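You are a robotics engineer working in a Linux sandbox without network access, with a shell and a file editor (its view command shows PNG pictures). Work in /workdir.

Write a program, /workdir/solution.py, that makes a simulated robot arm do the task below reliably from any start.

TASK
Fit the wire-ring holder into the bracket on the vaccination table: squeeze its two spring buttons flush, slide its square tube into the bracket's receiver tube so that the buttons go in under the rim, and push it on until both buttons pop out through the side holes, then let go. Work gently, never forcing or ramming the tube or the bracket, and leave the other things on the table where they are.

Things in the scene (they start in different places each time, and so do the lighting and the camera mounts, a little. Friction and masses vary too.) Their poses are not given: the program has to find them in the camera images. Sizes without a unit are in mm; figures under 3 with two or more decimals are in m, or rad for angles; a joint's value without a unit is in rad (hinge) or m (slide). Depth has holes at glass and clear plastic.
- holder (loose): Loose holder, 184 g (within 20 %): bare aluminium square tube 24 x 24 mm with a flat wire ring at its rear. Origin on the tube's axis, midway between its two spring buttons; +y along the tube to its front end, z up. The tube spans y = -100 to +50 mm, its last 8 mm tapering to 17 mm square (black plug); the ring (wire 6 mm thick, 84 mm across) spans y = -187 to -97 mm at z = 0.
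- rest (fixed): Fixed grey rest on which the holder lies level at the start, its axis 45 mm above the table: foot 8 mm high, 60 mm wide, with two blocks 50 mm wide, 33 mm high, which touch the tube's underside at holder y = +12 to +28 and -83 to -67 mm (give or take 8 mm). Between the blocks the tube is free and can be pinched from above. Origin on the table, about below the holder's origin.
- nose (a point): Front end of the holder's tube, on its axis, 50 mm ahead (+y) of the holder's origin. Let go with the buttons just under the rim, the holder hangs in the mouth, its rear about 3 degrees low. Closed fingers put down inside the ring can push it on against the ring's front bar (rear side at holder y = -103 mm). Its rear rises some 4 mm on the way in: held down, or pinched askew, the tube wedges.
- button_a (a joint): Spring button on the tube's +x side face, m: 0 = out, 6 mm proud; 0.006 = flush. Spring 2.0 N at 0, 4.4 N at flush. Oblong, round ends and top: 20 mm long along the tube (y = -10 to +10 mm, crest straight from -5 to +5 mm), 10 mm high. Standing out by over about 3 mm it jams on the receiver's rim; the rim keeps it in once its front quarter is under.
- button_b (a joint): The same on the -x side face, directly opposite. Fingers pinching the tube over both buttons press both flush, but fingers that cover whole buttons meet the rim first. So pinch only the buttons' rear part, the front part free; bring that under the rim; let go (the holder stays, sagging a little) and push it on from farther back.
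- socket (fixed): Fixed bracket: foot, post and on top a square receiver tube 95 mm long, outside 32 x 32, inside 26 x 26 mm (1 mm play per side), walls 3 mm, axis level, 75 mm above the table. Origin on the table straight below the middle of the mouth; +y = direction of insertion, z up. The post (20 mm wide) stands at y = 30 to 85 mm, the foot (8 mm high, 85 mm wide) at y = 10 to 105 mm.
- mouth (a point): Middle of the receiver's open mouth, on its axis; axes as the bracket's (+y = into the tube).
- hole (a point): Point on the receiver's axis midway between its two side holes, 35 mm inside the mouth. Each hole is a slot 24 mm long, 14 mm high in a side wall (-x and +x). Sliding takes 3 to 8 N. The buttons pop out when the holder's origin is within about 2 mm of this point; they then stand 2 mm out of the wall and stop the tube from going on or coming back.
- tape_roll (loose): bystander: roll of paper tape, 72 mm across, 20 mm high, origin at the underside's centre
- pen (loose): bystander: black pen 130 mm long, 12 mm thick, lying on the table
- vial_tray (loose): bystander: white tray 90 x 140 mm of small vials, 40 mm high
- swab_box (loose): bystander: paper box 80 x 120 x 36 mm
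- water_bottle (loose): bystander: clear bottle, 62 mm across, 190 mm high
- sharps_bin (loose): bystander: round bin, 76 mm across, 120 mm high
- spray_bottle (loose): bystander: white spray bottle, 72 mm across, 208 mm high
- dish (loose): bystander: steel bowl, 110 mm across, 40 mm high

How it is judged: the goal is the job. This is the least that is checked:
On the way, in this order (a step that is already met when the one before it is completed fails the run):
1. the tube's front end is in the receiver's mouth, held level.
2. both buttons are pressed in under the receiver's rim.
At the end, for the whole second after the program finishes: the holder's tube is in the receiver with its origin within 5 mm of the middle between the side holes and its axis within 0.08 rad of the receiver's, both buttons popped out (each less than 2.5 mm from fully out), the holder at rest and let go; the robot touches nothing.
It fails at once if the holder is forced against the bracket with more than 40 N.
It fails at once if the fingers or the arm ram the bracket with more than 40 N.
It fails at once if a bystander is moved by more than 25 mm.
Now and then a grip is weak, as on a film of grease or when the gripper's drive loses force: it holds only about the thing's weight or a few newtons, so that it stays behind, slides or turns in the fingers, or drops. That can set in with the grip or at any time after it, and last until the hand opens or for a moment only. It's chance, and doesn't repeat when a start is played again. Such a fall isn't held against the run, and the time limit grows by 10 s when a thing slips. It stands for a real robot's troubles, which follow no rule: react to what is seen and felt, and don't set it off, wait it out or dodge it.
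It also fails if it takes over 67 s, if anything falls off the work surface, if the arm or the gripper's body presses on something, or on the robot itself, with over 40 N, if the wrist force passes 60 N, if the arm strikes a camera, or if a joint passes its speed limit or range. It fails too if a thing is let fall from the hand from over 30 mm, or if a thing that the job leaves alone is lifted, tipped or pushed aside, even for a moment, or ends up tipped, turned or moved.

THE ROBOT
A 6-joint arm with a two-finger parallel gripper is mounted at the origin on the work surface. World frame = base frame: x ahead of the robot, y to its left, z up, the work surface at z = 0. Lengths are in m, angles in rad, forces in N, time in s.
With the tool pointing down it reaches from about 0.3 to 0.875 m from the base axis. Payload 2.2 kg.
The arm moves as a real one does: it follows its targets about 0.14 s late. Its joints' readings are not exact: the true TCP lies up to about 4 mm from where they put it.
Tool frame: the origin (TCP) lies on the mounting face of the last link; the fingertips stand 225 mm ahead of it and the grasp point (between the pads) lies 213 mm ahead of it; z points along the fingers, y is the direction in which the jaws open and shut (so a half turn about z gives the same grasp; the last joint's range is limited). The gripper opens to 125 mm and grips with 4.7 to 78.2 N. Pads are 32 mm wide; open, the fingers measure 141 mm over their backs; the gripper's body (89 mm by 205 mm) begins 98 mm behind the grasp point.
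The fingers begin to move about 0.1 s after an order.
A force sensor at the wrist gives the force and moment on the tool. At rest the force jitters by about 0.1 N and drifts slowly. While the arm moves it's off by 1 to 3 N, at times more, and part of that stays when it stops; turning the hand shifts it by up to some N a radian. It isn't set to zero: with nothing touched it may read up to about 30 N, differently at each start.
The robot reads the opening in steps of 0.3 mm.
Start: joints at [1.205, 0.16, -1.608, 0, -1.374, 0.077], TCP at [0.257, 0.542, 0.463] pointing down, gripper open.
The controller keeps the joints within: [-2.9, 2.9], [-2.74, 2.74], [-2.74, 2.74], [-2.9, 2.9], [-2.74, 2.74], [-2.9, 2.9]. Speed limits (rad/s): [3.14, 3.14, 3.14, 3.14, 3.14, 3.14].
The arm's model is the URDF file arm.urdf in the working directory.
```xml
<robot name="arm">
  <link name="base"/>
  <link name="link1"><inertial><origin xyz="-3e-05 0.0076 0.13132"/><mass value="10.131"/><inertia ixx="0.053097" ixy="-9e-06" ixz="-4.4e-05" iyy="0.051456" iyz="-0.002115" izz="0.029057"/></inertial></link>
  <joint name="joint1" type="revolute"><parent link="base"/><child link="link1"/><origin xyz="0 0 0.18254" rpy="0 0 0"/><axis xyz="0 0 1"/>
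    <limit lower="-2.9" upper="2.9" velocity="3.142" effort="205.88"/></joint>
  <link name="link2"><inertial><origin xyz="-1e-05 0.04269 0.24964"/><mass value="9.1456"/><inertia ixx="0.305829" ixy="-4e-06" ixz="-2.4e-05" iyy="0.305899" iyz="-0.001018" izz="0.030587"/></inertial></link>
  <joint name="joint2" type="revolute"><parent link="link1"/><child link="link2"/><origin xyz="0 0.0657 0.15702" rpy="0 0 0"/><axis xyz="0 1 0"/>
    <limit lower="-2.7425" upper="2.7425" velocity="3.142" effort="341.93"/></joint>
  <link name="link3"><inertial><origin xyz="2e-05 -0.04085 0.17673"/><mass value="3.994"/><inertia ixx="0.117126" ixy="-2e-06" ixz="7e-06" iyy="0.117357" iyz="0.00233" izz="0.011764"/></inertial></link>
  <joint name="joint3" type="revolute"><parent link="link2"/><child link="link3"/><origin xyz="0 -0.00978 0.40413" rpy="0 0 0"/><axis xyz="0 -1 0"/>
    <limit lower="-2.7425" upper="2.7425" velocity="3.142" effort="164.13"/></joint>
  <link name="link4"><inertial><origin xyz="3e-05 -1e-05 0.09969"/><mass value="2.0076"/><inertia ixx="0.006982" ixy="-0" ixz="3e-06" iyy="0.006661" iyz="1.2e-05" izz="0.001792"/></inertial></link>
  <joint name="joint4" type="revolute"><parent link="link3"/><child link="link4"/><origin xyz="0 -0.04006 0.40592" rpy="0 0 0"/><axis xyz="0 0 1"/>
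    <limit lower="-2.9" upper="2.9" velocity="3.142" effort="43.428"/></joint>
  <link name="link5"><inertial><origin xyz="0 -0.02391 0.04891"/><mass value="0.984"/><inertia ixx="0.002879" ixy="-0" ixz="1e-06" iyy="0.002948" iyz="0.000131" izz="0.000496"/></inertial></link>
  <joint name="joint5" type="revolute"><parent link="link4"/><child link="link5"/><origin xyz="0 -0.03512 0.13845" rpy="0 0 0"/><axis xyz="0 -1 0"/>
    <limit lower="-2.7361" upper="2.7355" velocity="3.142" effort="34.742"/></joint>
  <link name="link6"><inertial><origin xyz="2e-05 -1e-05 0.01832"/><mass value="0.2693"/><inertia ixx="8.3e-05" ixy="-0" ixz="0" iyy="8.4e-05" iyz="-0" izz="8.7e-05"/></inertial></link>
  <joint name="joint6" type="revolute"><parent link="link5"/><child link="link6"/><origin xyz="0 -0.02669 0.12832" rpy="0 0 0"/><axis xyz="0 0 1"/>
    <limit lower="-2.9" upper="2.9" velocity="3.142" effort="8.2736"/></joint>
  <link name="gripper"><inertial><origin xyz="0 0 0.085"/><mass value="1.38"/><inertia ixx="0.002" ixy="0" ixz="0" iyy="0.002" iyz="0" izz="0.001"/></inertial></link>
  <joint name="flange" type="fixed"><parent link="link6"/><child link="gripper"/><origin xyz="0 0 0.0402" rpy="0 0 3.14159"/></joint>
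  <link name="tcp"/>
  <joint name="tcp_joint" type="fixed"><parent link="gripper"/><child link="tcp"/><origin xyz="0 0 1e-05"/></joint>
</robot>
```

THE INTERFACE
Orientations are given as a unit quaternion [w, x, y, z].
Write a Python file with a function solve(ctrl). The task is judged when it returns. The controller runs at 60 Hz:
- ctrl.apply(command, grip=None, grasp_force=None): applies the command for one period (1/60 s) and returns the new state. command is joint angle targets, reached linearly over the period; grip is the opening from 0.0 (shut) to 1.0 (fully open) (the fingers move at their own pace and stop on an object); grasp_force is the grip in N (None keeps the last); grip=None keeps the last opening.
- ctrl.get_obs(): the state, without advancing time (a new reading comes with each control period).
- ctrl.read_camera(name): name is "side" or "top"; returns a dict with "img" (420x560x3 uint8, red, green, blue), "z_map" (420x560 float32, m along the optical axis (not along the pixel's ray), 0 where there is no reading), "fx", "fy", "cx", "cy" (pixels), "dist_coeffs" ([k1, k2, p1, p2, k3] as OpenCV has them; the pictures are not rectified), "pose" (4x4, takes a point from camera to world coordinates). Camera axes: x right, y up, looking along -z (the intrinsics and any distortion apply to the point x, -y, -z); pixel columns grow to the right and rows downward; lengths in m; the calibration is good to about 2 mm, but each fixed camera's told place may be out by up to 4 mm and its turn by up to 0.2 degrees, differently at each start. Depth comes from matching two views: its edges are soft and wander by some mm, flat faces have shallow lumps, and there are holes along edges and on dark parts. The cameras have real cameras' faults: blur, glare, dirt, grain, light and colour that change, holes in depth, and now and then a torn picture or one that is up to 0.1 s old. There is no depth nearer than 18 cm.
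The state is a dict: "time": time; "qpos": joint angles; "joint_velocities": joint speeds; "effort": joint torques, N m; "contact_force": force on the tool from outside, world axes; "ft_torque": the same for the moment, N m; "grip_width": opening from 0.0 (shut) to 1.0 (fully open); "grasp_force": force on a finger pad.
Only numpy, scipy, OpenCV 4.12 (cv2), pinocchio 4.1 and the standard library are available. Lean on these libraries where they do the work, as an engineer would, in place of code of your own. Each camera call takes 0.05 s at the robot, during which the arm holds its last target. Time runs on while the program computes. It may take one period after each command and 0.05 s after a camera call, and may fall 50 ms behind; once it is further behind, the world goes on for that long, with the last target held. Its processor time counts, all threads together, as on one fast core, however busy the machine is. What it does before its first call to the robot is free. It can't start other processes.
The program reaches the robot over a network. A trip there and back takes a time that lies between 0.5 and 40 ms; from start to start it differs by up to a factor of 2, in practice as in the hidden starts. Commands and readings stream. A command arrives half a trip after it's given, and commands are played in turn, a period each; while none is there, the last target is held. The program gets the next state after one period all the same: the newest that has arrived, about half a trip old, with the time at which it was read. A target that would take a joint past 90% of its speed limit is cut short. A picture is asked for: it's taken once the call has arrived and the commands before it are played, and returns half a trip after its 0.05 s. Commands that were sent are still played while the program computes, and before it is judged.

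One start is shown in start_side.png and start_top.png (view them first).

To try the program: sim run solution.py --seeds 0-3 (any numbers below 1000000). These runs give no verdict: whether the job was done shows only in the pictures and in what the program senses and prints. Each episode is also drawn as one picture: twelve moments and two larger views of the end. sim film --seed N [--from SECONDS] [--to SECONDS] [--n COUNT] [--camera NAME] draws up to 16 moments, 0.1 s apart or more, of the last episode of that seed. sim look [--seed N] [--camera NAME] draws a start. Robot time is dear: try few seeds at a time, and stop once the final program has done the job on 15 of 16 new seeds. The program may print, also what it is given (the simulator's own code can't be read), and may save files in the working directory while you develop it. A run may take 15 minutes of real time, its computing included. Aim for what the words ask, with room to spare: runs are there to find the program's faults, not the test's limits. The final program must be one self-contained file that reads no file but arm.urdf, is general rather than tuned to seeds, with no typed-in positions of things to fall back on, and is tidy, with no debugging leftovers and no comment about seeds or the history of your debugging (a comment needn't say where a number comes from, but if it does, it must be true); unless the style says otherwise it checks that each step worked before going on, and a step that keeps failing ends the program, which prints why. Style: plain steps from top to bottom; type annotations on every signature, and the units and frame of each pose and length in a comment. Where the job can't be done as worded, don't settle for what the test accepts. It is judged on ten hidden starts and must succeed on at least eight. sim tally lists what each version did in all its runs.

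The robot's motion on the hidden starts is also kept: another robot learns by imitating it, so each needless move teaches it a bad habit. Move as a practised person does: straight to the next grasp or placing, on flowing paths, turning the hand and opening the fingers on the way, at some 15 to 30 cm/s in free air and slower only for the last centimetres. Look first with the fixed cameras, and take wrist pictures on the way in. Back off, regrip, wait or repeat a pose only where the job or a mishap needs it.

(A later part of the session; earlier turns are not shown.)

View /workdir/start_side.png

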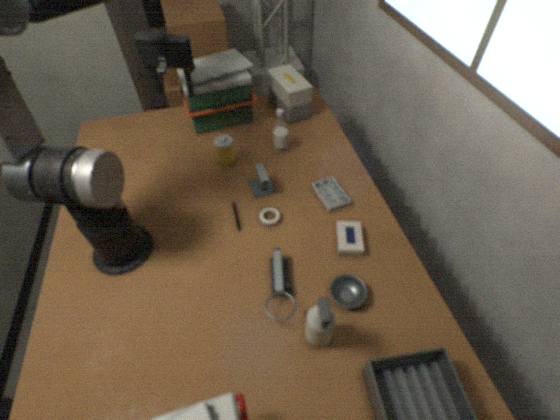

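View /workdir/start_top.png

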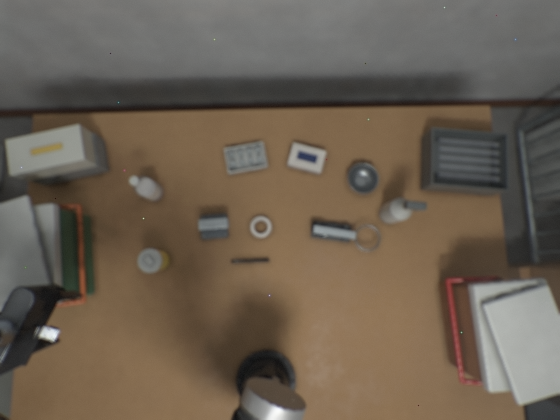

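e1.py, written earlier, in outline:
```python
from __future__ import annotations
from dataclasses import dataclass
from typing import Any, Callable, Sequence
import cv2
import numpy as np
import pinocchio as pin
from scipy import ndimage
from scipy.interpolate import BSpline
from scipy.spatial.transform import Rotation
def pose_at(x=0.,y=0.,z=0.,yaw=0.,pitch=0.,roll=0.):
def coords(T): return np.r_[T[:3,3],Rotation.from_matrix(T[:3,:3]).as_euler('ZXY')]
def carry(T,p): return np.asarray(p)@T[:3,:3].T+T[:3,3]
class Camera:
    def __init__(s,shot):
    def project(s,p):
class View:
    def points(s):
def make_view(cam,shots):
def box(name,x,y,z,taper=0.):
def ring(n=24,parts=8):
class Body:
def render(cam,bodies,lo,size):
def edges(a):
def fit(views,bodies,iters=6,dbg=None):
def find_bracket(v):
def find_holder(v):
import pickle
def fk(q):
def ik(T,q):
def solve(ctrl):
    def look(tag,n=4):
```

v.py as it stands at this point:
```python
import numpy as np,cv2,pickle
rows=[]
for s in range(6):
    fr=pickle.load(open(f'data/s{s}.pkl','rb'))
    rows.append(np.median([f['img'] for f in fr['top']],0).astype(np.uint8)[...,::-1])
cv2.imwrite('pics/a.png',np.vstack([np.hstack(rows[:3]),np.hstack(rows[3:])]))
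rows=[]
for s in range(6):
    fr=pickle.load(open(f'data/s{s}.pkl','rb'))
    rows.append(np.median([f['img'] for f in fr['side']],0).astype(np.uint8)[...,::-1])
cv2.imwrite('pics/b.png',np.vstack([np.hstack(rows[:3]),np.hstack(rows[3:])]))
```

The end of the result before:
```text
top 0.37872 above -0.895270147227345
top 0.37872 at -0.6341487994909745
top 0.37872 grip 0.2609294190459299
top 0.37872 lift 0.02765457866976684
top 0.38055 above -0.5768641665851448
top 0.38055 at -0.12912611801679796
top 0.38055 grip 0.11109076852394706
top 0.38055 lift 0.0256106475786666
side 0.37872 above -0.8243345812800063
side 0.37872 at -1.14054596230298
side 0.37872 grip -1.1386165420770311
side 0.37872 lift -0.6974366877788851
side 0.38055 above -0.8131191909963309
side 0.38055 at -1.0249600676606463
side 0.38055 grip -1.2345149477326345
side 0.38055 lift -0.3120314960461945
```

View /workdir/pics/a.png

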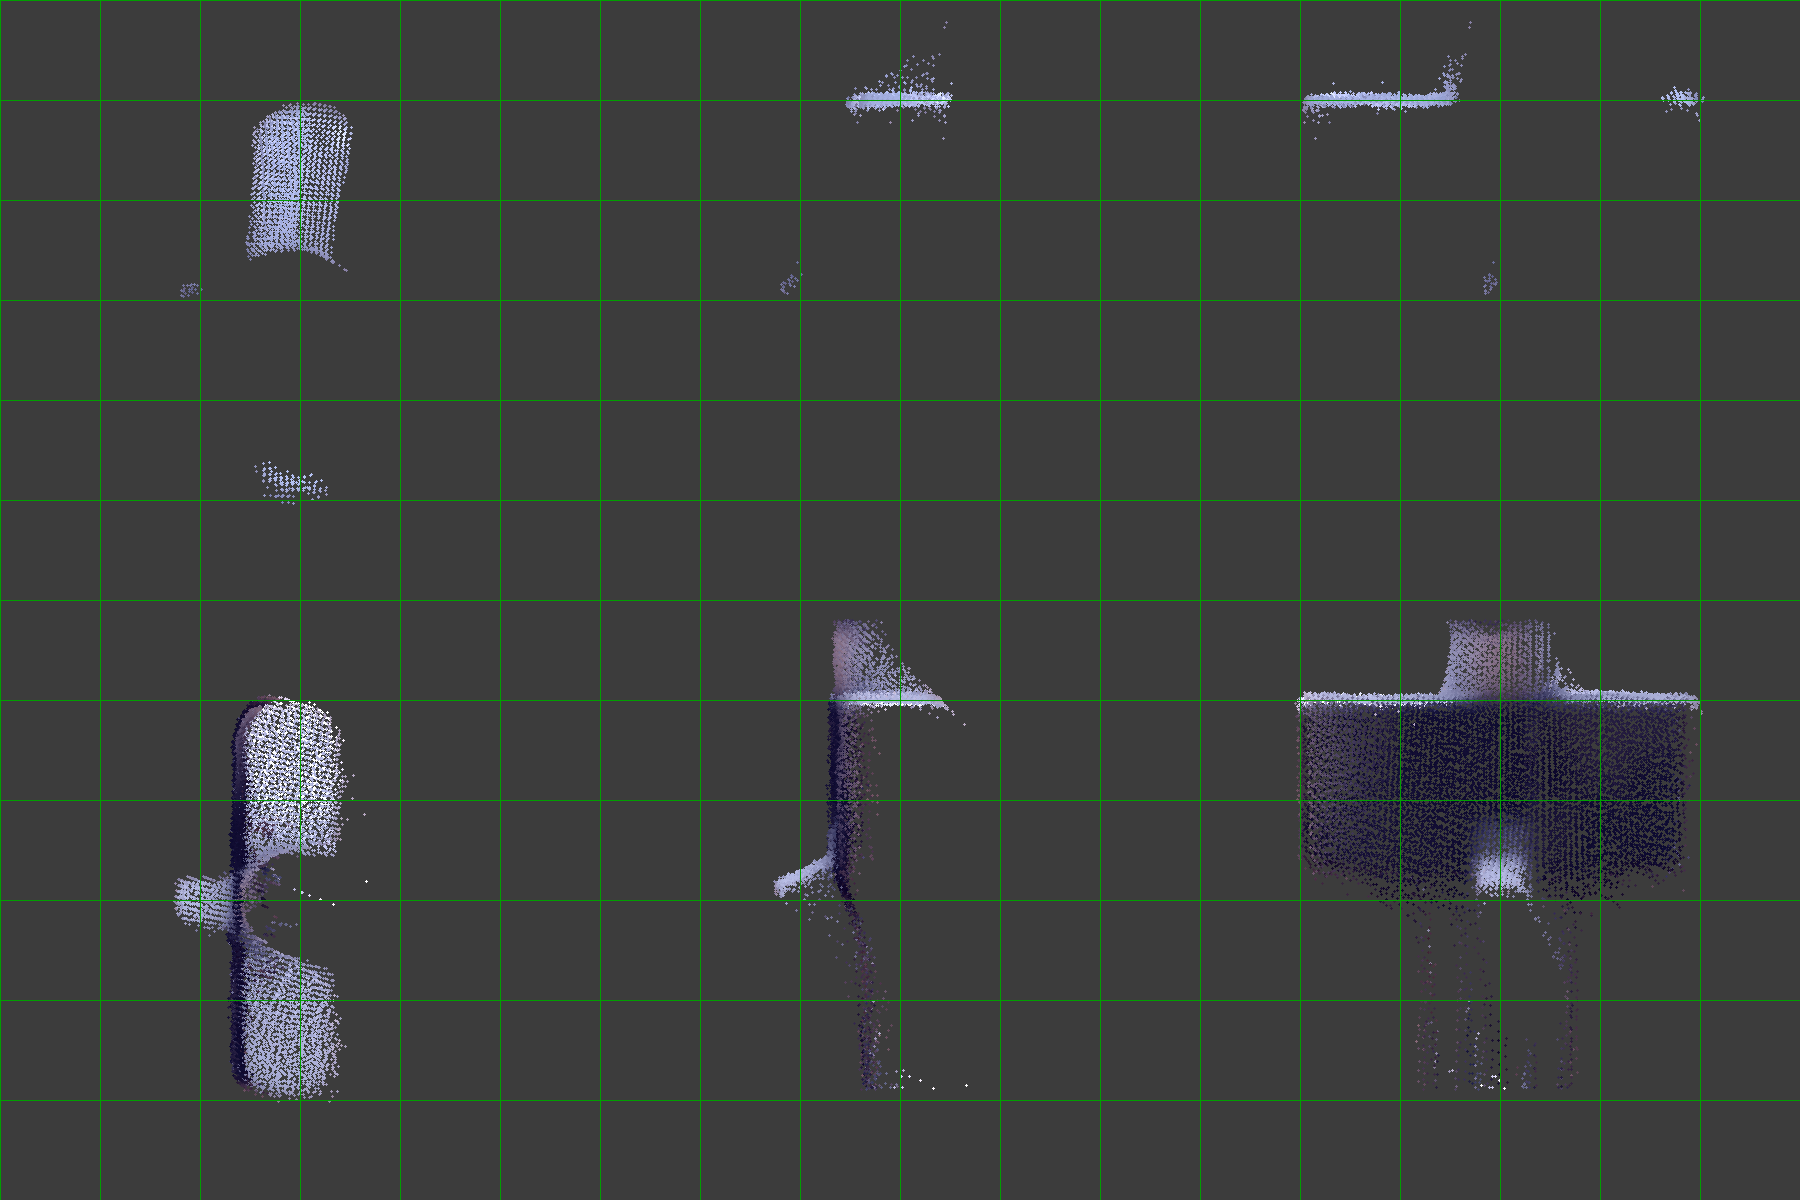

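```bash
cd /workdir; cat > g2.py <<'E'
from e1 import *
import e1
np.set_printoptions(precision=1,suppress=True,linewidth=200)
def hand(a=102.5,b=30,r=24,d=85):
    t=np.linspace(-np.pi/2,0,4); q=np.c_[a-r+r*np.cos(t),-(b-r)+r*np.sin(t)]
    half=np.r_[q,q[::-1]*[1,-1]]; o=np.r_[half,-half]; F=[]
    for i,(p,n) in enumerate(zip(o,np.roll(o,-1,0))):
        for z in np.linspace(0,d,3,endpoint=False): F.append(('wall%d'%z,np.array([[*p,-z-d/3],[*n,-z-d/3],[*n,-z],[*p,-z]])*MM))
    for p,n in zip(o,np.roll(o,-1,0)): F.append(('lid',np.array([[0,0,0],[*p,0],[*n,0],[0,0,0]])*MM))
    return F
G=np.eye(4); G[:3,:3]=[[0,1,0],[1,0,0],[0,0,-1]]
D=[]
for f in ('0.37872','0.38055'):
    log,pics=pickle.load(open(f'data/r1_{f}.pkl','rb'))
    for c in ('top','side'):
        cam=Camera(pics['start'][0][c][0]); v=make_view(cam,pics['start'][0][c])
        if c=='top': H0=find_holder(v)
        H=fit([v],[Body(REST,H0,(0,1,3)),Body(HOLDER,H0,(0,1,3))])[0]
        for t in ('above','at','lift'): D.append((f,c,t,make_view(cam,pics[t][0][c][:2]),fk(pics[t][1]['qpos'])@G,H))
for kw in [{},dict(a=100),dict(a=104),dict(b=28),dict(b=32),dict(r=20),dict(r=28),dict(d=80),dict(d=90),dict(d=95)]:
    print(kw,np.array([fit([v],[Body(hand(**kw),E,(0,1))])[1] for f,c,t,v,E,H in D]).reshape(4,3).mean(1)*1000)
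for ch in ([0,1,2],[3],[0,1,2,3]):
  e1.CH=ch; dbg=[]; print(ch)
  for f,c,t,v,E,H in D:
    T,cost,it=fit([v],[Body(hand(d=90),E,(0,1))],8,dbg); print(f,c,t,(T-E)[:2,3]*1e3,'rel',(np.linalg.inv(H)@T)[:2,3]*1e3,it)
cv2.imwrite('pics/a.png',np.vstack([np.hstack(dbg[:6]),np.hstack(dbg[6:])]))
E
OMP_NUM_THREADS=1 python3 g2.py
```

View /workdir/pics/a.png

```text
{} [346.6 572.5 219.  566.4]
{'a': 100} [380.  670.1 287.4 683.8]
{'a': 104} [354.9 548.9 287.3 523.7]
{'b': 28} [358.5 631.  211.8 632.7]
{'b': 32} [353.3 517.  232.7 513.8]
{'r': 20} [334.  547.  260.5 532. ]
{'r': 28} [406.5 625.8 276.1 633.6]
{'d': 80} [344.9 646.7 219.  660.5]
{'d': 90} [348.  519.9 219.7 524.1]
{'d': 95} [344.1 538.7 219.3 561.8]
[0, 1, 2]
0.37872 top above [1.  0.8] rel [ -0.6 -18.1] 3
0.37872 top at [1.3 0.5] rel [ -0.3 -18.4] 4
0.37872 top lift [1.  0.8] rel [ -0.6 -18.2] 4
0.37872 side above [ 0.1 -4. ] rel [  1.4 -22.2] 6
0.37872 side at [ 0.3 -3.6] rel [  1.5 -21.8] 7
0.37872 side lift [ 0.3 -4.5] rel [  1.5 -22.7] 6
0.38055 top above [0.4 3.6] rel [  0.7 -18.3] 3
0.38055 top at [0.4 4.3] rel [  0.6 -17.5] 4
0.38055 top lift [0.3 4.5] rel [  0.5 -17.4] 4
0.38055 side above [ 1.3 -3.4] rel [  1.  -18.4] 4
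0.38055 side at [ 1.6 -3.6] rel [  1.4 -18.5] 4
0.38055 side lift [ 1.2 -3.9] rel [  0.9 -18.9] 4
[3]
0.37872 top above [0.9 0.9] rel [ -0.7 -18. ] 3
0.37872 top at [2.3 0.7] rel [  0.7 -18.3] 6
0.37872 top lift [1.4 1.2] rel [ -0.2 -17.8] 3
0.37872 side above [-2.1 -5.8] rel [ -1.  -23.7] 7
0.37872 side at [-0.8 -5.1] rel [  0.3 -23.2] 4
0.37872 side lift [-2.2 -5.2] rel [ -1.1 -23.2] 4
0.38055 top above [0.6 4.1] rel [  0.9 -17.7] 3
0.38055 top at [0.5 4.8] rel [  0.7 -17. ] 4
0.38055 top lift [0.3 4.9] rel [  0.4 -17. ] 4
0.38055 side above [-0.3 -3.8] rel [ -0.5 -18.9] 2
0.38055 side at [-0.2 -4.5] rel [ -0.3 -19.6] 5
0.38055 side lift [-0.2 -3.9] rel [ -0.5 -18.9] 3
[0, 1, 2, 3]
0.37872 top above [1.  1.2] rel [ -0.6 -17.8] 2
0.37872 top at [1.7 1. ] rel [  0.1 -17.9] 5
0.37872 top lift [1.3 1.4] rel [ -0.3 -17.7] 5
0.37872 side above [-0.6 -4.9] rel [  0.5 -23. ] 5
0.37872 side at [-0.1 -4.7] rel [  1.  -22.8] 4
0.37872 side lift [-0.9 -4.8] rel [  0.2 -22.9] 3
0.38055 top above [0.5 4.2] rel [  0.8 -17.7] 3
0.38055 top at [0.4 5.1] rel [  0.6 -16.8] 4
0.38055 top lift [0.3 4.9] rel [  0.4 -17. ] 7
0.38055 side above [ 0.6 -3.5] rel [  0.3 -18.5] 4
0.38055 side at [ 0.8 -3.9] rel [  0.6 -18.9] 4
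0.38055 side lift [ 0.6 -3.8] rel [  0.3 -18.9] 3
```

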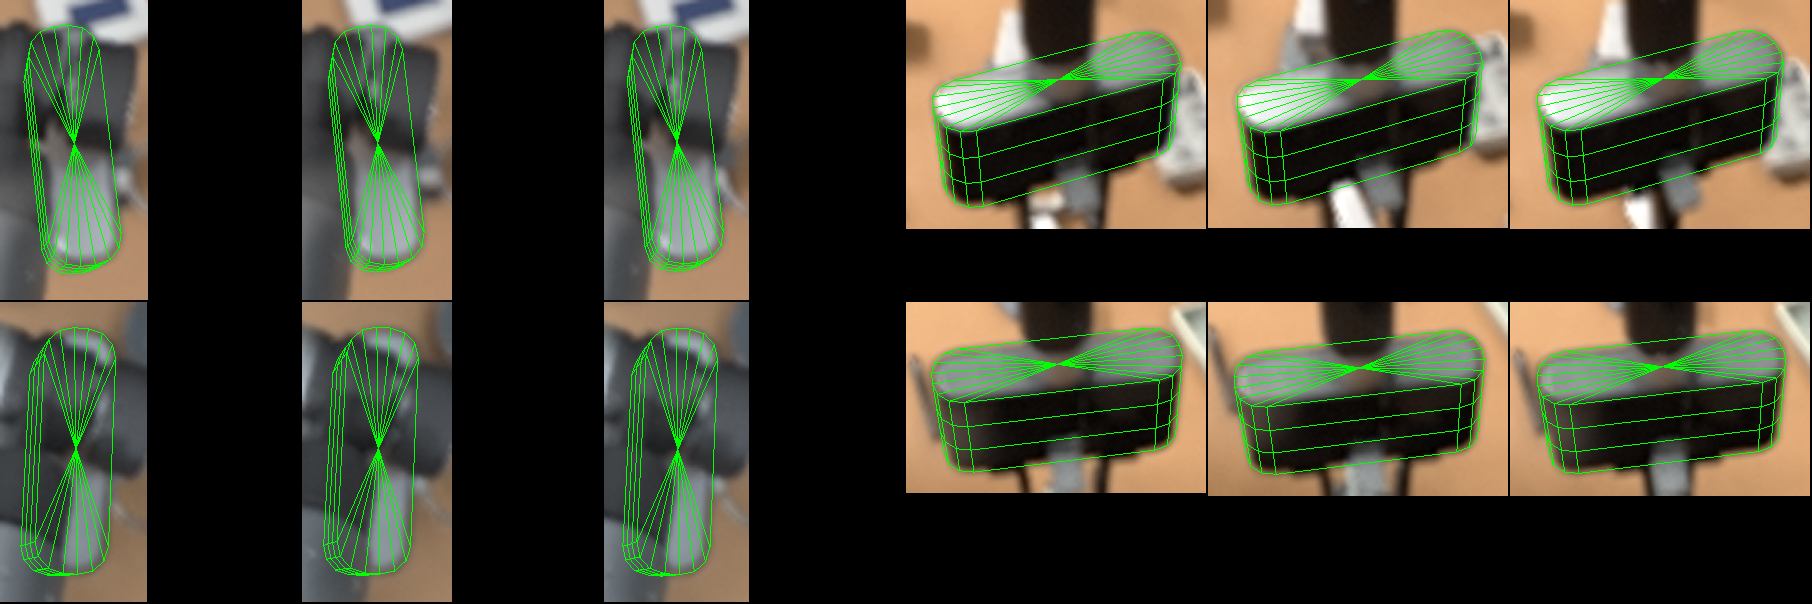

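```bash
cd /workdir; cat > solution.py <<'E'
"""Fit the wire-ring holder into the bracket until its spring buttons latch.

Lengths are in m, angles in rad, forces in N and times in s, unless marked mm.
A pose is a 4x4 matrix, in the world (base) frame unless its comment names another.
The holder and bracket frames are the task's: +y is the way in, z is up.
The hand frame lies at the grasp point, with x across the jaws and z up the fingers,
so that it is parallel to the holder's frame while the holder is pinched.
"""
from dataclasses import dataclass
from typing import Any, Callable, Optional, Sequence

import cv2
import numpy as np
import pinocchio as pin
from scipy import ndimage
from scipy.interpolate import BSpline
from scipy.spatial.transform import Rotation

Array = np.ndarray
Face = tuple[str, Array]  # name of its shade; corners (m, body frame), anticlockwise from outside
Span = tuple[float, float]

MM = 0.001
PERIOD = 1 / 60
X, Y, Z, YAW, PITCH, ROLL = range(6)

# The parts (m).
TUBE_WIDTH = 0.024
NOSE_Y = 0.050  # holder frame
RING_Y = -0.142  # middle of the ring, holder frame
RING_RADIUS = 0.042  # to the middle of the wire
RING_BAR_Y = -0.103  # rear side of the ring's front bar, holder frame
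REST_Z = 0.045  # holder's axis on the rest, world frame
AXIS_Z = 0.075  # receiver's axis, bracket frame
RECEIVER_WIDTH = 0.032
RECEIVER_LENGTH = 0.095
HOLE_Y = 0.035  # mouth frame

# The hand (m).
GRASP_REACH = 0.213  # from the TCP to the grasp point
PAD_HALF_WIDTH = 0.016
FULL_OPENING = 0.125
CLEAR_OPENING = 0.054  # passes the buttons with room to spare
GRIP_FORCE = 60.0  # N
PAD_EDGE_Y = -0.003  # front edge of the pads while pinching, holder frame
PINCH_Z = 0.004  # grasp point while pinching, holder frame


class Failure(Exception):
    """The job cannot be carried on."""


class Mishap(Exception):
    """A step went wrong in a way that a fresh grip can mend."""


# ---------------------------------------------------------------- poses

def pose_at(x: float = 0.0, y: float = 0.0, z: float = 0.0,
            yaw: float = 0.0, pitch: float = 0.0, roll: float = 0.0) -> Array:
    """Pose from a place (m) and turns (rad) about z, the new x and the new y."""
    pose = np.eye(4)
    pose[:3, :3] = Rotation.from_euler("ZXY", [yaw, pitch, roll]).as_matrix()
    pose[:3, 3] = x, y, z
    return pose


def coords(pose: Array, frame: Optional[Array] = None) -> Array:
    """x, y, z (m), yaw, pitch, roll (rad) of a pose, in the world or in the given frame."""
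    if frame is not None:
        pose = np.linalg.solve(frame, pose)
    return np.r_[pose[:3, 3], Rotation.from_matrix(pose[:3, :3]).as_euler("ZXY")]


def placed(pose: Array, points: Any) -> Array:
    """Points (m) taken from the pose's frame to the world frame."""
    return np.asarray(points) @ pose[:3, :3].T + pose[:3, 3]


PINCH = pose_at(y=PAD_EDGE_Y - PAD_HALF_WIDTH, z=PINCH_Z)  # the hand, holder frame
TCP = pose_at(z=GRASP_REACH, yaw=np.pi / 2, pitch=np.pi)  # the tool frame, hand frame


# ---------------------------------------------------------------- shapes

def box(name: str, xs: Span, ys: Span, zs: Span, one_shade: bool = False) -> list[Face]:
    """Faces of a box whose spans are given in mm, body frame."""
    corners = np.array([[x, y, z] for x in xs for y in ys for z in zs]) * MM
    sides = [[0, 1, 3, 2], [4, 6, 7, 5], [0, 4, 5, 1], [2, 3, 7, 6], [0, 2, 6, 4], [1, 5, 7, 3]]
    return [(name if one_shade else f"{name}{i}", corners[side]) for i, side in enumerate(sides)]


def ring_shape() -> list[Face]:
    """The wire ring as a flat band in eight shades (m, holder frame)."""
    turn = np.linspace(0, 2 * np.pi, 25)
    spokes = np.c_[np.cos(turn), np.sin(turn), 0 * turn]
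    inner, outer = ([0, RING_Y, 0] + (RING_RADIUS + side * 3 * MM) * spokes for side in (-1, 1))
    return [(f"ring{i // 3}", np.array([inner[i], outer[i], outer[i + 1], inner[i + 1]]))
            for i in range(24)]


def housing_shape() -> list[Face]:
    """The gripper's housing, a prism with rounded corners (m, hand frame)."""
    half_length, half_width, radius, band = 0.1025, 0.031, 0.024, 0.030
    turn = np.linspace(-np.pi / 2, 0, 4)
    corner = [half_length - radius, radius - half_width] + radius * np.c_[np.cos(turn), np.sin(turn)]
    end = np.r_[corner, corner[::-1] * [1, -1]]
    outline = np.r_[end, -end]
    sides = list(zip(outline, np.roll(outline, -1, axis=0)))
    walls = [(f"wall{i}", np.c_[[a, b, b, a], GRASP_REACH - band * np.array([i + 1, i + 1, i, i])])
             for a, b in sides for i in range(3)]
    return walls + [("lid", np.c_[[a, b, -a, -b], [GRASP_REACH] * 4]) for a, b in sides[:len(end)]]


# Faces are listed in painting order: for a camera above, later ones cover earlier ones.
BRACKET = (box("plate", (-42.5, 42.5), (10, 105), (0, 8))
           + box("post", (-10, 10), (30, 85), (8, 59), one_shade=True)
           + box("receiver", (-16, 16), (0, 95), (59, 91))
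           + [("mouth", np.array([[-13, 0, 62], [13, 0, 62], [13, 0, 88], [-13, 0, 88]]) * MM)])
HOLDER = (ring_shape()
          + box("plug", (-10, 10), (42, 50), (-10, 10), one_shade=True)
          + box("button", (-18, 18), (-8, 8), (-4, 4), one_shade=True)
          + box("tube", (-12, 12), (-100, 42), (-12, 12)))
REST = (box("foot", (-30, 30), (-91, 36), (-45, -37), one_shade=True)  # about the holder's frame
        + box("block", (-25, 25), (12, 28), (-37, -12))
        + box("block", (-25, 25), (-83, -67), (-37, -12)))
HOUSING = housing_shape()


@dataclass
class Body:
    """A shape to be matched to the pictures."""
    faces: list[Face]
    pose: Array  # m, world frame
    free: Sequence[int] = ()  # the coordinates, in its own frame, that the match may change


# ---------------------------------------------------------------- cameras

class Camera:
    """Geometry of one fixed camera."""

    def __init__(self, shot: dict[str, Any]) -> None:
        self.matrix = np.array([[shot["fx"], 0, shot["cx"]], [0, shot["fy"], shot["cy"]], [0, 0, 1]])
        self.distortion = np.asarray(shot["dist_coeffs"], float)
        self.axes = shot["pose"][:3, :3] * [1, -1, -1]  # OpenCV's camera axes, world frame
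        self.place = shot["pose"][:3, 3].copy()  # m, world frame
        rows, columns = shot["z_map"].shape
        pixels = np.dstack(np.meshgrid(np.arange(columns), np.arange(rows))).astype(np.float32)
        flat = cv2.undistortPoints(pixels.reshape(-1, 1, 2), self.matrix, self.distortion)
        # Each pixel's ray per metre of depth, world frame.
        self.rays = np.dstack([flat.reshape(rows, columns, 2), np.ones((rows, columns))]) @ self.axes.T
        self.table = self.fit_table(shot["z_map"])

    def fit_table(self, depth: Array) -> Array:
        """The table as z = a x + b y + c (m, world axes, from the camera): returns a, b, c."""
        offsets = (self.rays[::3, ::3] * depth[::3, ::3, None]).reshape(-1, 3)
        x, y, z = (offsets + self.place).T
        offsets = offsets[(x > 0.15) & (np.hypot(x, y) < 0.875) & (abs(z) < 0.03)]
        terms = np.c_[offsets[:, :2], np.ones(len(offsets))]
        plane = np.array([0, 0, np.median(offsets[:, Z])])
        for tolerance in (8 * MM, 6 * MM, 6 * MM):
            near = abs(terms @ plane - offsets[:, Z]) < tolerance
            plane = np.linalg.lstsq(terms[near], offsets[near, Z], rcond=None)[0]
        return plane

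    def project(self, points: Array) -> Array:
        """Column and row of points (m, world frame)."""
        local = (points.reshape(-1, 3) - self.place) @ self.axes
        pixels, _ = cv2.projectPoints(local, np.zeros(3), np.zeros(3), self.matrix, self.distortion)
        return pixels.reshape(*points.shape[:-1], 2)


class View:
    """A few shots from one camera, merged."""

    def __init__(self, camera: Camera, shots: list[dict[str, Any]]) -> None:
        self.camera = camera
        a, b, c = (shot["img"] for shot in shots)
        self.colour = np.clip(a, np.minimum(b, c), np.maximum(b, c))  # the median of the three
        depths = np.array([shot["z_map"] for shot in shots])
        count = np.count_nonzero(depths, axis=0)
        depth = np.where(count > 0, depths.sum(axis=0) / np.maximum(count, 1), np.nan)
        # Each pixel's height above the table (m), NaN in holes.
        self.height = depth * (camera.rays @ [*-camera.table[:2], 1]) - camera.table[2]

    def points(self) -> Array:
        """What each pixel sees (m, world frame)."""
        place, rays = self.camera.place, self.camera.rays
        return place + rays * ((self.height - place[Z]) / rays[..., Z])[..., None]


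class Eyes:
    """Both fixed cameras, and where they have seen the bracket."""

    def __init__(self, ctrl: Any) -> None:
        self.ctrl = ctrl
        self.cameras: dict[str, Camera] = {}
        self.bracket = np.eye(4)  # m, world frame; set by survey()

    @property
    def mouth(self) -> Array:
        """Pose of the receiver's mouth (m, world frame)."""
        return self.bracket @ pose_at(z=AXIS_Z)

    def look(self) -> list[View]:
        """The top view and the side view."""
        views = []
        for name in ("top", "side"):
            shots = [self.ctrl.read_camera(name) for _ in range(3)]
            if name not in self.cameras:
                self.cameras[name] = Camera(shots[0])
            views.append(View(self.cameras[name], shots))
        return views

    def shift(self, offset: Array) -> None:
        """Correct the cameras' places, and with them the bracket's (m, world frame)."""
        self.bracket = pose_at(*offset) @ self.bracket
        for camera in self.cameras.values():
            camera.place += offset


# ---------------------------------------------------------------- matching shapes to pictures

class Patch:
    """The edges, in colour and height, that one view shows around the bodies being matched."""
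    SUBPIXELS = 4
    BLUR = 1.25  # pixels

    def __init__(self, view: View, bodies: list[Body]) -> None:
        self.camera = view.camera
        corners = np.concatenate([placed(b.pose, face) for b in bodies for _, face in b.faces])
        pixels = self.camera.project(corners).astype(int)
        limit = np.array(view.height.shape[::-1])
        self.origin = np.clip(pixels.min(axis=0) - 7, 0, limit - 8)
        end = np.clip(pixels.max(axis=0) + 9, 8, limit)
        self.size = end - self.origin
        window = np.s_[self.origin[1]:end[1], self.origin[0]:end[0]]
        height = view.height[window]
        near = ndimage.binary_dilation(self.draw(bodies).sum(axis=2) > 0.1, iterations=3)
        covered = ndimage.binary_dilation(height > corners[:, Z].max() + 0.025, iterations=4)
        self.used = np.tile((near & ~covered)[1:-1, 1:-1].ravel(), 2)
        filled = (cv2.GaussianBlur(np.nan_to_num(height), (0, 0), 1.0)
                  / (cv2.GaussianBlur(np.isfinite(height) * 1.0, (0, 0), 1.0) + 1e-9))
        light = 255 * (view.colour[window] / 255) ** 2.2
        self.seen = self.edges(np.dstack([light, filled / MM]))
        self.trust = np.ones((len(self.seen), 1))

    def draw(self, bodies: list[Body]) -> Array:
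        """How much of each pixel each shade covers, blurred as the camera blurs."""
        canvas = np.zeros(self.size[::-1] * self.SUBPIXELS, np.uint8)
        shades: dict[str, int] = {}
        for body in bodies:
            quads = placed(body.pose, [face for _, face in body.faces])
            normals = np.cross(quads[:, 1] - quads[:, 0], quads[:, 2] - quads[:, 1])
            facing = (normals * (self.camera.place - quads[:, 0])).sum(axis=1) > 0
            fine = (self.camera.project(quads) - self.origin + 0.5) * self.SUBPIXELS - 0.5
            for (name, _), quad, visible in zip(body.faces, np.rint(16 * fine).astype(np.int32), facing):
                shade = shades.setdefault(name, len(shades) + 1)
                if visible:
                    cv2.fillConvexPoly(canvas, quad, shade, shift=4)
        layers = [cv2.resize(cv2.inRange(canvas, shade, shade), self.size, interpolation=cv2.INTER_AREA)
                  for shade in shades.values()]
        return cv2.GaussianBlur(cv2.merge(layers) / np.float32(255), (7, 7), self.BLUR)

    def edges(self, layers: Array) -> Array:
        """Differences across and down at the used pixels, a column per layer."""
        steps = np.concatenate([layers[1:-1, 2:] - layers[1:-1, :-2], layers[2:, 1:-1] - layers[:-2, 1:-1]])
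        return steps.reshape(-1, layers.shape[2])[self.used].astype(float)

    def compare(self, bodies: list[Body], nudges: list[tuple[Body, Array]]) -> tuple[Array, Array, float]:
        """Weighted misfit, its change per nudge, and the share of the edges the bodies explain."""
        drawn = self.edges(self.draw(bodies))
        for _ in range(2):  # the shades' colours and the noise, with little trust in outliers
            weighted = (drawn * self.trust).T
            colours = np.linalg.solve(weighted @ drawn + 0.01 * np.eye(len(weighted)), weighted @ self.seen)
            misfit = self.seen - drawn @ colours
            noise = (misfit * self.trust).T @ misfit / (self.trust.sum() + 1) + np.eye(4)
            whiten = np.linalg.inv(np.linalg.cholesky(noise)).T
            misfit = misfit @ whiten
            self.trust = 1 / (1 + (misfit ** 2).sum(axis=1, keepdims=True) / 12)
        weight = np.sqrt(self.trust)
        slopes = []
        for body, nudge in nudges:
            ahead, behind = (self.draw([Body(b.faces, b.pose @ pose_at(*step)) if b is body else b for b in bodies])
                             for step in (nudge, -nudge))
            slopes.append((weight * (self.edges(ahead - behind) @ colours @ whiten)).ravel() / 2)
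        explained = 1 - ((misfit ** 2).sum() + 1) / (((self.seen @ whiten) ** 2).sum() + 1)
        return (weight * misfit).ravel(), np.array(slopes), explained


def match(views: list[View], bodies: list[Body], rounds: int = 6) -> float:
    """Move the bodies until they look as in the views; returns the share of edges explained."""
    sizes = np.diag([MM, MM, MM, 0.015, 0.015, 0.03])  # one nudge per coordinate (m, rad)
    nudges = [(body, sizes[axis]) for body in bodies for axis in body.free]
    patches = [Patch(view, [body for body in bodies if body.free]) for view in views]
    for _ in range(rounds):
        misfits, slopes, explained = zip(*(patch.compare(bodies, nudges) for patch in patches))
        slope = np.hstack(slopes)
        steps = 1.3 * np.linalg.solve(slope @ slope.T + np.eye(len(nudges)), slope @ np.hstack(misfits))
        for (body, nudge), step in zip(nudges, np.clip(steps, -3, 3)):
            body.pose = body.pose @ pose_at(*(step * nudge))
        if abs(steps).max() < 0.2:
            break
    return float(max(explained))


def spot_bracket(top: View) -> Array:
    """Rough pose of the bracket (m, world frame), from the flat top of its receiver."""
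    top_z = AXIS_Z + RECEIVER_WIDTH / 2
    points = top.points()
    labels, _ = ndimage.label(abs(top.height - top_z) < 0.015)
    least, middle = 0.035, None  # m: summed error of the sizes
    for label, window in enumerate(ndimage.find_objects(labels), start=1):
        blob = points[window][labels[window] == label]
        if len(blob) < 80:
            continue
        spreads, axes = np.linalg.eigh(np.cov(blob[:, :2].T))
        error = (abs(np.sqrt(12 * abs(spreads)) - [RECEIVER_WIDTH, RECEIVER_LENGTH]).sum()
                 + 2 * abs(blob[:, Z] - top_z).mean())
        if error < least:
            least, middle = error, pose_at(*blob[:, :2].mean(axis=0), yaw=np.arctan2(-axes[0, 1], axes[1, 1]))
    if middle is None:
        raise Failure("the bracket is not to be seen")
    ways = [Body(BRACKET, middle @ pose_at(yaw=turn) @ pose_at(y=-RECEIVER_LENGTH / 2), (X, Y, YAW))
            for turn in (0, np.pi)]
    return ways[np.argmax([match([top], [way], rounds=2) for way in ways])].pose


def spot_holder(top: View) -> Array:
    """Rough pose of the holder (m, world frame): a thin ring with a straight bar leading off it."""
    camera, points = top.camera, np.nan_to_num(top.points())
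    height = cv2.GaussianBlur(np.nan_to_num(top.height).astype(np.float32), (0, 0), 0.6)
    wires, bars = (np.clip(cv2.morphologyEx(height, cv2.MORPH_TOPHAT, np.ones((width, width))) / rise, 0, 1)
                   for width, rise in ((5, 0.008), (13, 0.018)))
    # Distance (pixels) of each pixel of a stencil from the wire.
    gap = abs(np.hypot(*np.mgrid[-20:21, -20:21]) - RING_RADIUS * camera.matrix[0, 0] / (camera.place[Z] - 0.04))
    on, off = gap < 1, abs(gap - 4) < 1
    rings = cv2.filter2D(wires, -1, on / on.sum() - off / off.sum())
    rings[(np.linalg.norm(points, axis=2) > 0.95) | (abs(height - 0.04) > 0.06)] = 0
    peaks = np.argwhere(((rings == ndimage.maximum_filter(rings, 9)) & (rings > 0.2))[20:-20, 20:-20]) + 20
    yaws = np.radians(np.arange(-180, 180, 2))
    along = np.linspace(0.052, 0.180, 17)  # m from the ring's middle, on the tube
    best, holder = 0.2, None
    for row, column in sorted(peaks, key=lambda peak: -rings[tuple(peak)])[:6]:
        wire = ndimage.maximum_filter(np.nan_to_num(top.height[row - 20:row + 21, column - 20:column + 21]), 2)
        ray = camera.rays[row, column]
        centre = camera.place + ray * (np.median(wire[on]) - camera.place[Z]) / ray[Z]
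        offsets = points[bars > 0.8] - centre
        offsets = offsets[np.linalg.norm(offsets, axis=1) < 0.2]
        for yaw in yaws:
            across, ahead, up = (offsets @ pin.rpy.rpyToMatrix(0, 0, yaw)).T
            strip = (abs(across) < TUBE_WIDTH / 2) & (ahead > along[0]) & (ahead < along[-1])
            if strip.sum() < 60:
                continue
            slope, lift = np.polyfit(ahead[strip], up[strip], 1)
            flat = abs(up[strip] - slope * ahead[strip] - lift) < 0.006
            pixel = (camera.place[Z] - centre[Z]) / camera.matrix[0, 0]  # m
            score = rings[row, column] * flat.sum() * pixel ** 2 / (TUBE_WIDTH * np.ptp(along))
            if score > best and abs(lift - TUBE_WIDTH / 2) < 0.02:
                ring = pose_at(*centre[:2], centre[Z] + lift - TUBE_WIDTH / 2, yaw, np.arctan(slope))
                best, holder = score, ring @ pose_at(y=-RING_Y)
    if holder is None:
        raise Failure("the holder is not to be seen")
    return holder


# ---------------------------------------------------------------- the arm

class Arm:
    """Moves the hand frame and feels what acts on it."""

    def __init__(self, ctrl: Any) -> None:
        self.model = pin.buildModelFromUrdf("arm.urdf")
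        self.data = self.model.createData()
        self.frame = self.model.getFrameId("tcp")
        self.ctrl = ctrl
        self.state = ctrl.get_obs()
        self.joints = np.array(self.state["qpos"])  # the last targets
        self.goal = self.hand  # the last commanded hand pose (m, world frame)
        self.opening = FULL_OPENING  # commanded (m)
        self.readings = [np.r_[self.state["contact_force"], self.state["ft_torque"]]]
        self.zero = self.readings[0]

    def tool(self, joints: Array) -> Array:
        """Pose of the tool frame (m, world frame)."""
        pin.framesForwardKinematics(self.model, self.data, joints)
        return self.data.oMf[self.frame].homogeneous

    @property
    def hand(self) -> Array:
        """Pose of the hand by the joints' readings (m, world frame)."""
        return self.tool(np.asarray(self.state["qpos"])) @ np.linalg.inv(TCP)

    @property
    def gap(self) -> float:
        """Measured opening of the fingers (m)."""
        return self.state["grip_width"] * FULL_OPENING

    def send(self, hand: Array) -> None:
        """Command a hand pose (m, world frame) near the last one, for one period."""
        joints = self.joints
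        for _ in range(2):
            error = pin.log6(np.linalg.solve(self.tool(joints), hand @ TCP)).vector
            joints = joints + np.linalg.solve(pin.computeFrameJacobian(self.model, self.data, joints, self.frame), error)
        if (np.any(abs(joints) > self.model.upperPositionLimit - 0.03)
                or np.any(abs(joints - self.joints) > 0.8 * self.model.velocityLimit * PERIOD)):
            raise Failure("the hand's path leaves the arm's range")
        self.joints, self.goal = joints, hand
        self.state = self.ctrl.apply(joints, self.opening / FULL_OPENING, GRIP_FORCE)
        self.readings = self.readings[-7:] + [np.r_[self.state["contact_force"], self.state["ft_torque"]]]

    def hold(self, seconds: float, until: Callable[[], bool] = bool) -> None:
        """Keep the last target for a while, or until the condition is met."""
        for _ in range(round(seconds / PERIOD)):
            self.send(self.goal)
            if until():
                return

    def settle(self) -> None:
        """Let the arm catch up with its target."""
        self.hold(0.5, until=lambda: np.linalg.norm((self.hand - self.goal)[:3, 3]) < 0.7 * MM)

    def tare(self) -> None:
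        """Take what the wrist sensor now reads as no load."""
        self.zero = np.mean(self.readings, axis=0)

    def load(self, ahead: float = 0.0) -> tuple[Array, Array]:
        """Force (N) and moment (N m) in hand axes, about a point `ahead` (m) of the grasp point."""
        force, moment = (np.mean(self.readings[-3:], axis=0) - self.zero).reshape(2, 3) @ self.goal[:3, :3]
        return force, moment - np.cross([0, ahead, -GRASP_REACH], force)

    def glide(self, end: Array, via: Sequence[Array] = (), speed: float = 0.25, ramp: float = 0.6,
              stop: Callable[[], bool] = bool) -> bool:
        """Move the hand to a pose on a smooth curve that bends towards the `via` points (m, world frame).

        Reaches `speed` (m/s) in `ramp` (s). Returns False if `stop` cut the move short.
        """
        start = self.goal
        points = np.array([start[:3, 3], *via, end[:3, 3]])
        degree = min(3, len(points) - 1)
        knots = np.r_[[0] * degree, np.linspace(0, 1, len(points) - degree + 1), [1] * degree]
        curve = BSpline(knots, points, degree)(np.linspace(0, 1, 400))
        run = np.r_[0, np.cumsum(np.linalg.norm(np.diff(curve, axis=0), axis=1))]
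        turn = pin.log3(start[:3, :3].T @ end[:3, :3])
        ticks = int(max(run[-1] / speed, np.linalg.norm(turn) / 0.7) / PERIOD) + 1
        pace = np.convolve(np.ones(ticks), np.hanning(round(ramp / PERIOD) + 2)[1:-1])
        for share in np.cumsum(pace) / pace.sum():
            turned = (1 - np.cos(np.pi * np.clip((share - 0.08) / 0.82, 0, 1))) / 2
            hand = np.eye(4)
            hand[:3, :3] = start[:3, :3] @ pin.exp3(turned * turn)
            hand[:3, 3] = [np.interp(share * run[-1], run, column) for column in curve.T]
            self.send(hand)
            if stop():
                return False
        return True


# ---------------------------------------------------------------- steps

def survey(eyes: Eyes) -> Array:
    """Find the bracket, and the holder on its rest; returns the holder's pose (m, world frame)."""
    top, side = eyes.look()
    bracket = Body(BRACKET, spot_bracket(top), (X, Y, YAW))
    x, y, _, yaw, _, _ = coords(spot_holder(top))
    holder = Body(HOLDER, pose_at(x, y, REST_Z, yaw), (X, Y, YAW))
    rest = Body(REST, holder.pose, (Y,))
    found = []
    for view in (top, side):
        match([view], [bracket])
        match([view], [rest, holder])
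        found.append((bracket.pose, holder.pose))
    # The top camera fixes the places; the side camera is made to agree, and shares in the headings.
    side.camera.place += np.mean([(a - b)[:3, 3] for a, b in zip(*found)], axis=0)
    eyes.bracket, holder.pose = (a @ pose_at(yaw=0.4 * coords(b, a)[YAW]) for a, b in zip(*found))
    note('survey', eyes.bracket, holder.pose, *[np.linalg.solve(a,b) for a,b in zip(*found)])
    return holder.pose


def grip_is_lost(arm: Arm) -> bool:
    """Whether the fingers have stopped squeezing the tube with its buttons flush."""
    return arm.state["grasp_force"] < 0.4 * GRIP_FORCE or abs(arm.gap - TUBE_WIDTH) > 2.5 * MM


def pinch(arm: Arm, eyes: Eyes, holder: Array) -> None:
    grasp = holder @ PINCH
    arm.opening = CLEAR_OPENING
    arm.glide(grasp, [placed(grasp, [0, 0, 0.19]), placed(grasp, [0, 0, 0.10])], speed=0.30, ramp=0.8)
    arm.settle()
    views = eyes.look()
    arm.hold(PERIOD)
    housing = Body(HOUSING, arm.hand, (X, Y, Z))
    e = match(views, [housing])
    note('hand %.2f' % e, np.linalg.solve(arm.hand, housing.pose))
    offset = (arm.hand - housing.pose)[:3, 3] * [1, 1, 0]
    eyes.shift(offset)
    arm.glide(pose_at(*offset) @ grasp, speed=0.05, ramp=0.15)
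    arm.opening = 0.0
    arm.hold(0.8, until=lambda: not grip_is_lost(arm))
    arm.hold(0.1)


def carry(arm: Arm, eyes: Eyes) -> None:
    ready = eyes.mouth @ pose_at(y=-NOSE_Y - 0.008) @ PINCH
    arm.glide(ready, [arm.goal[:3, 3] + [0, 0, 0.025], placed(arm.goal, [0, 0.01, 0.04]), placed(ready, [0, -0.06, 0])], speed=0.2)
    arm.settle()


def see_holder(eyes, guess):
    body = Body(HOLDER, guess, (X, Y, Z, YAW, PITCH))
    e = match(eyes.look(), [body, Body(BRACKET, eyes.bracket)])
    note('see %.2f' % e, np.linalg.solve(guess, body.pose), np.linalg.solve(eyes.mouth, body.pose))
    return body.pose


def beyond(value: float, band: float) -> float:
    return value - np.clip(value, -band, band)


def enter(arm: Arm, eyes: Eyes) -> None:
    see_holder(eyes, arm.goal @ np.linalg.inv(PINCH))
    arm.hold(0.13)
    arm.tare()
    mouth = eyes.mouth
    speed = 0.0
    for tick in range(600):
        holder = arm.goal @ np.linalg.inv(PINCH)
        y = coords(holder, mouth)[Y]
        pivot = min(NOSE_Y, (NOSE_Y - 0.008 - y) / 2)
        force, moment = arm.load(pivot - PINCH[Y, 3])
        if -force[Y] > 9:
            break
        limit = np.interp(y, [-0.044, -0.038, -0.012, -0.003], [0.012, 0.025, 0.025, 0.007])
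        speed = min(speed + 0.1 * PERIOD, limit * np.clip((14 - np.linalg.norm(force)) / 10, 0, 1))
        step = pose_at(*PERIOD * np.array([0.2 * MM * beyond(force[X], 0.7), speed, 0.1 * MM * beyond(force[Z], 1.0),
                                           0.04 * beyond(moment[Z], 0.04), 0, 0]))
        arm.send(holder @ pose_at(y=pivot) @ step @ pose_at(y=-pivot) @ PINCH)
    note('entered', np.linalg.solve(mouth, arm.hand @ np.linalg.inv(PINCH)))
    arm.glide(arm.goal @ pose_at(y=coords(arm.hand, arm.goal)[Y] - 0.3 * MM), ramp=0.05)
    arm.hold(0.15)
    see_holder(eyes, arm.hand @ np.linalg.inv(PINCH))


def push_home(arm: Arm, eyes: Eyes) -> None:
    holder = arm.goal @ np.linalg.inv(PINCH)
    depth = coords(holder, eyes.mouth)[Y]
    arm.opening = CLEAR_OPENING
    arm.hold(0.5, until=lambda: arm.gap > TUBE_WIDTH + 2 * MM)
    touch = RING_BAR_Y - PAD_HALF_WIDTH

    def close_when_clear() -> bool:
        if coords(arm.hand, holder)[Z] > 0.026:
            arm.opening = 0.0
        return False
    arm.glide(holder @ pose_at(y=touch - 0.007, z=-0.004),
              placed(holder, [[0, -0.04, 0.038], [0, -0.10, 0.038], [0, RING_Y, 0.040], [0, RING_Y, -0.002]]), speed=0.18, ramp=0.45, stop=close_when_clear)
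    arm.hold(0.25)
    arm.tare()
    speed = 0.0
    for tick in range(600):
        y = coords(arm.goal, holder)[Y] - touch + depth
        force, moment = arm.load()
        if -force[Y] > 15 or y > HOLE_Y + 0.008:
            break
        limit = np.interp(y, [0.002, 0.008, 0.022, 0.030], [0.015, 0.025, 0.025, 0.007])
        speed = min(speed + 0.1 * PERIOD, limit * np.clip((20 - np.linalg.norm(force)) / 10, 0, 1))
        arm.send(arm.goal @ pose_at(*PERIOD * np.array([0.2 * MM * beyond(force[X], 1.0), speed, 0.12 * speed + 0.1 * MM * beyond(force[Z], 1.5)])))
    note('pushed', np.linalg.solve(eyes.mouth, arm.hand @ pose_at(y=-touch)))
    arm.glide(arm.goal @ pose_at(y=coords(arm.hand, arm.goal)[Y] - 0.3 * MM), ramp=0.05)
    arm.glide(arm.goal @ pose_at(y=-0.015, z=0.07), [placed(arm.goal, [0, -0.015, 0])], speed=0.15, ramp=0.4)
    arm.settle()
    see_holder(eyes, eyes.mouth @ pose_at(y=HOLE_Y, pitch=0.025))


def solve(ctrl: Any) -> None:
    cv2.setNumThreads(1)
    arm, eyes = Arm(ctrl), Eyes(ctrl)
    holder = survey(eyes)
    pinch(arm, eyes, holder)
    carry(arm, eyes)
    enter(arm, eyes)
    push_home(arm, eyes)
E
cat > harness.py <<'E'

import pickle as _pk
_solve=solve
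class _Rec:
    def __init__(s,c): s.c=c; s.log=[]; s.pics=[]; s.notes=[]; s.t=0
    def get_obs(s): return s.c.get_obs()
    def apply(s,q,g=None,f=None):
        g,f=FAULT(s,g,f)
        o=s.c.apply(q,g,f); s.t=o['time']; s.log.append((q,g,o)); return o
    def read_camera(s,n):
        p=s.c.read_camera(n); s.pics.append((n,len(s.log),p)); return p
def FAULT(s,g,f): return g,f
def note(tag,*poses):
    _R.notes.append((tag,len(_R.log),poses))
    print('%.1f'%_R.t,tag,' | '.join(' '.join('%.1f'%v for v in coords(p)*[1e3,1e3,1e3,57.3,57.3,57.3]) for p in poses))
def solve(ctrl):
    global _R
    _R=_Rec(ctrl)
    try: _solve(_R)
    finally:
        tag='%.5f'%_R.pics[0][2]['pose'][0,3]; print('tag',tag,'t %.1f'%_R.t)
        _pk.dump((_R.log,_R.notes),open('data/log_%s.pkl'%tag,'wb'))
        for i in range(0,len(_R.pics),6): _pk.dump(_R.pics[i:i+6],open('data/pic_%s_%d.pkl'%(tag,i//6),'wb'))
E
cat > run.sh <<'E'
#!/bin/bash
cat solution.py harness.py $2 > dev.py
sim run dev.py --seeds $1 | tee last.txt
python3 - <<'P'
import re,glob,os
for s,t in re.findall(r'seed (\d+): .*?tag (\S+)',open('last.txt').read(),re.S):
    for f in glob.glob(f'data/pic_s{s}_*'): os.remove(f)
    for f in glob.glob(f'data/log_{t}*')+glob.glob(f'data/pic_{t}*'): os.rename(f,f.replace(t,'s'+s))
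P
E
chmod +x run.sh
cat > t2.py <<'E'
import solution as S,pickle,time,numpy as np
S.note=lambda tag,*poses: print(tag,' | '.join(' '.join('%.1f'%v for v in S.coords(p)*[1e3,1e3,1e3,57.3,57.3,57.3]) for p in poses))
S.cv2.setNumThreads(1)
class C:
    def __init__(s,fr): s.fr=fr
    def read_camera(s,n): return s.fr[n].pop(0)
for s in range(6):
    c=C(pickle.load(open(f'data/s{s}.pkl','rb')))
    for k in range(2): t=time.process_time(); S.survey(S.Eyes(c))
    print(time.process_time()-t)
E
OMP_NUM_THREADS=1 python3 t2.py; df -h .
```

```text
survey 559.2 114.4 0.0 -19.2 0.0 0.0 | 550.2 -111.9 45.0 6.3 0.0 0.0 | 1.1 -3.6 0.0 0.9 0.0 0.0 | -3.5 -0.9 0.0 0.5 0.0 0.0
survey 559.2 114.9 0.0 -19.3 0.0 0.0 | 550.4 -112.1 45.0 6.1 0.0 0.0 | 1.1 -4.4 0.0 1.4 0.0 0.0 | -3.7 -0.7 0.0 0.6 0.0 0.0
0.6022494820000002
survey 544.0 178.8 0.0 18.5 0.0 0.0 | 499.1 -169.8 45.0 -3.1 0.0 0.0 | 0.6 -7.0 0.0 0.7 0.0 0.0 | 0.5 -6.8 0.0 0.3 0.0 0.0
survey 544.0 178.7 0.0 18.3 0.0 0.0 | 498.9 -170.2 45.0 -3.2 0.0 0.0 | 0.1 -6.5 0.0 0.4 0.0 0.0 | 0.7 -6.7 0.0 0.2 0.0 0.0
0.5795195530000004
survey 520.4 117.6 0.0 -16.2 0.0 0.0 | 529.5 -133.2 45.0 -20.2 0.0 0.0 | 1.7 1.4 0.0 -0.2 0.0 0.0 | 2.1 3.6 0.0 0.4 0.0 0.0
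survey 520.5 117.6 0.0 -16.3 0.0 0.0 | 529.3 -133.6 45.0 -20.1 0.0 0.0 | 1.6 0.4 0.0 -0.6 0.0 0.0 | 2.1 3.8 0.0 0.4 0.0 0.0
0.5880462230000001
survey 500.0 108.3 0.0 3.2 0.0 0.0 | 479.7 -176.6 45.0 -13.2 0.0 0.0 | 1.4 0.3 0.0 0.0 0.0 0.0 | 3.2 4.4 0.0 -0.7 0.0 0.0
survey 499.3 108.3 0.0 2.8 0.0 0.0 | 479.9 -176.2 45.0 -13.3 0.0 0.0 | 2.3 0.5 0.0 1.0 0.0 0.0 | 3.4 4.1 0.0 -0.7 0.0 0.0
0.5514102019999996
survey 592.1 134.4 0.0 -17.0 0.0 0.0 | 533.5 -170.4 45.0 -13.4 0.0 0.0 | -0.7 -0.6 0.0 -1.8 0.0 0.0 | 1.0 -3.4 0.0 0.1 0.0 0.0
survey 592.2 133.8 0.0 -16.7 0.0 0.0 | 533.1 -170.4 45.0 -13.3 0.0 0.0 | -0.7 -0.4 0.0 -1.5 0.0 0.0 | 1.3 -4.0 0.0 0.0 0.0 0.0
0.4546711340000007
survey 579.3 162.0 0.0 -7.7 0.0 0.0 | 471.7 -161.7 45.0 -20.0 0.0 0.0 | -0.7 2.2 0.0 1.8 0.0 0.0 | 0.2 1.1 0.0 0.0 0.0 0.0
survey 579.1 161.8 0.0 -8.0 0.0 0.0 | 471.7 -161.7 45.0 -20.0 0.0 0.0 | -0.5 1.8 0.0 0.9 0.0 0.0 | 0.5 1.2 0.0 0.1 0.0 0.0
0.48517162999999996
Filesystem      Size  Used Avail Use% Mounted on
/dev/vda        252G  2.1G   80G   3% /
```

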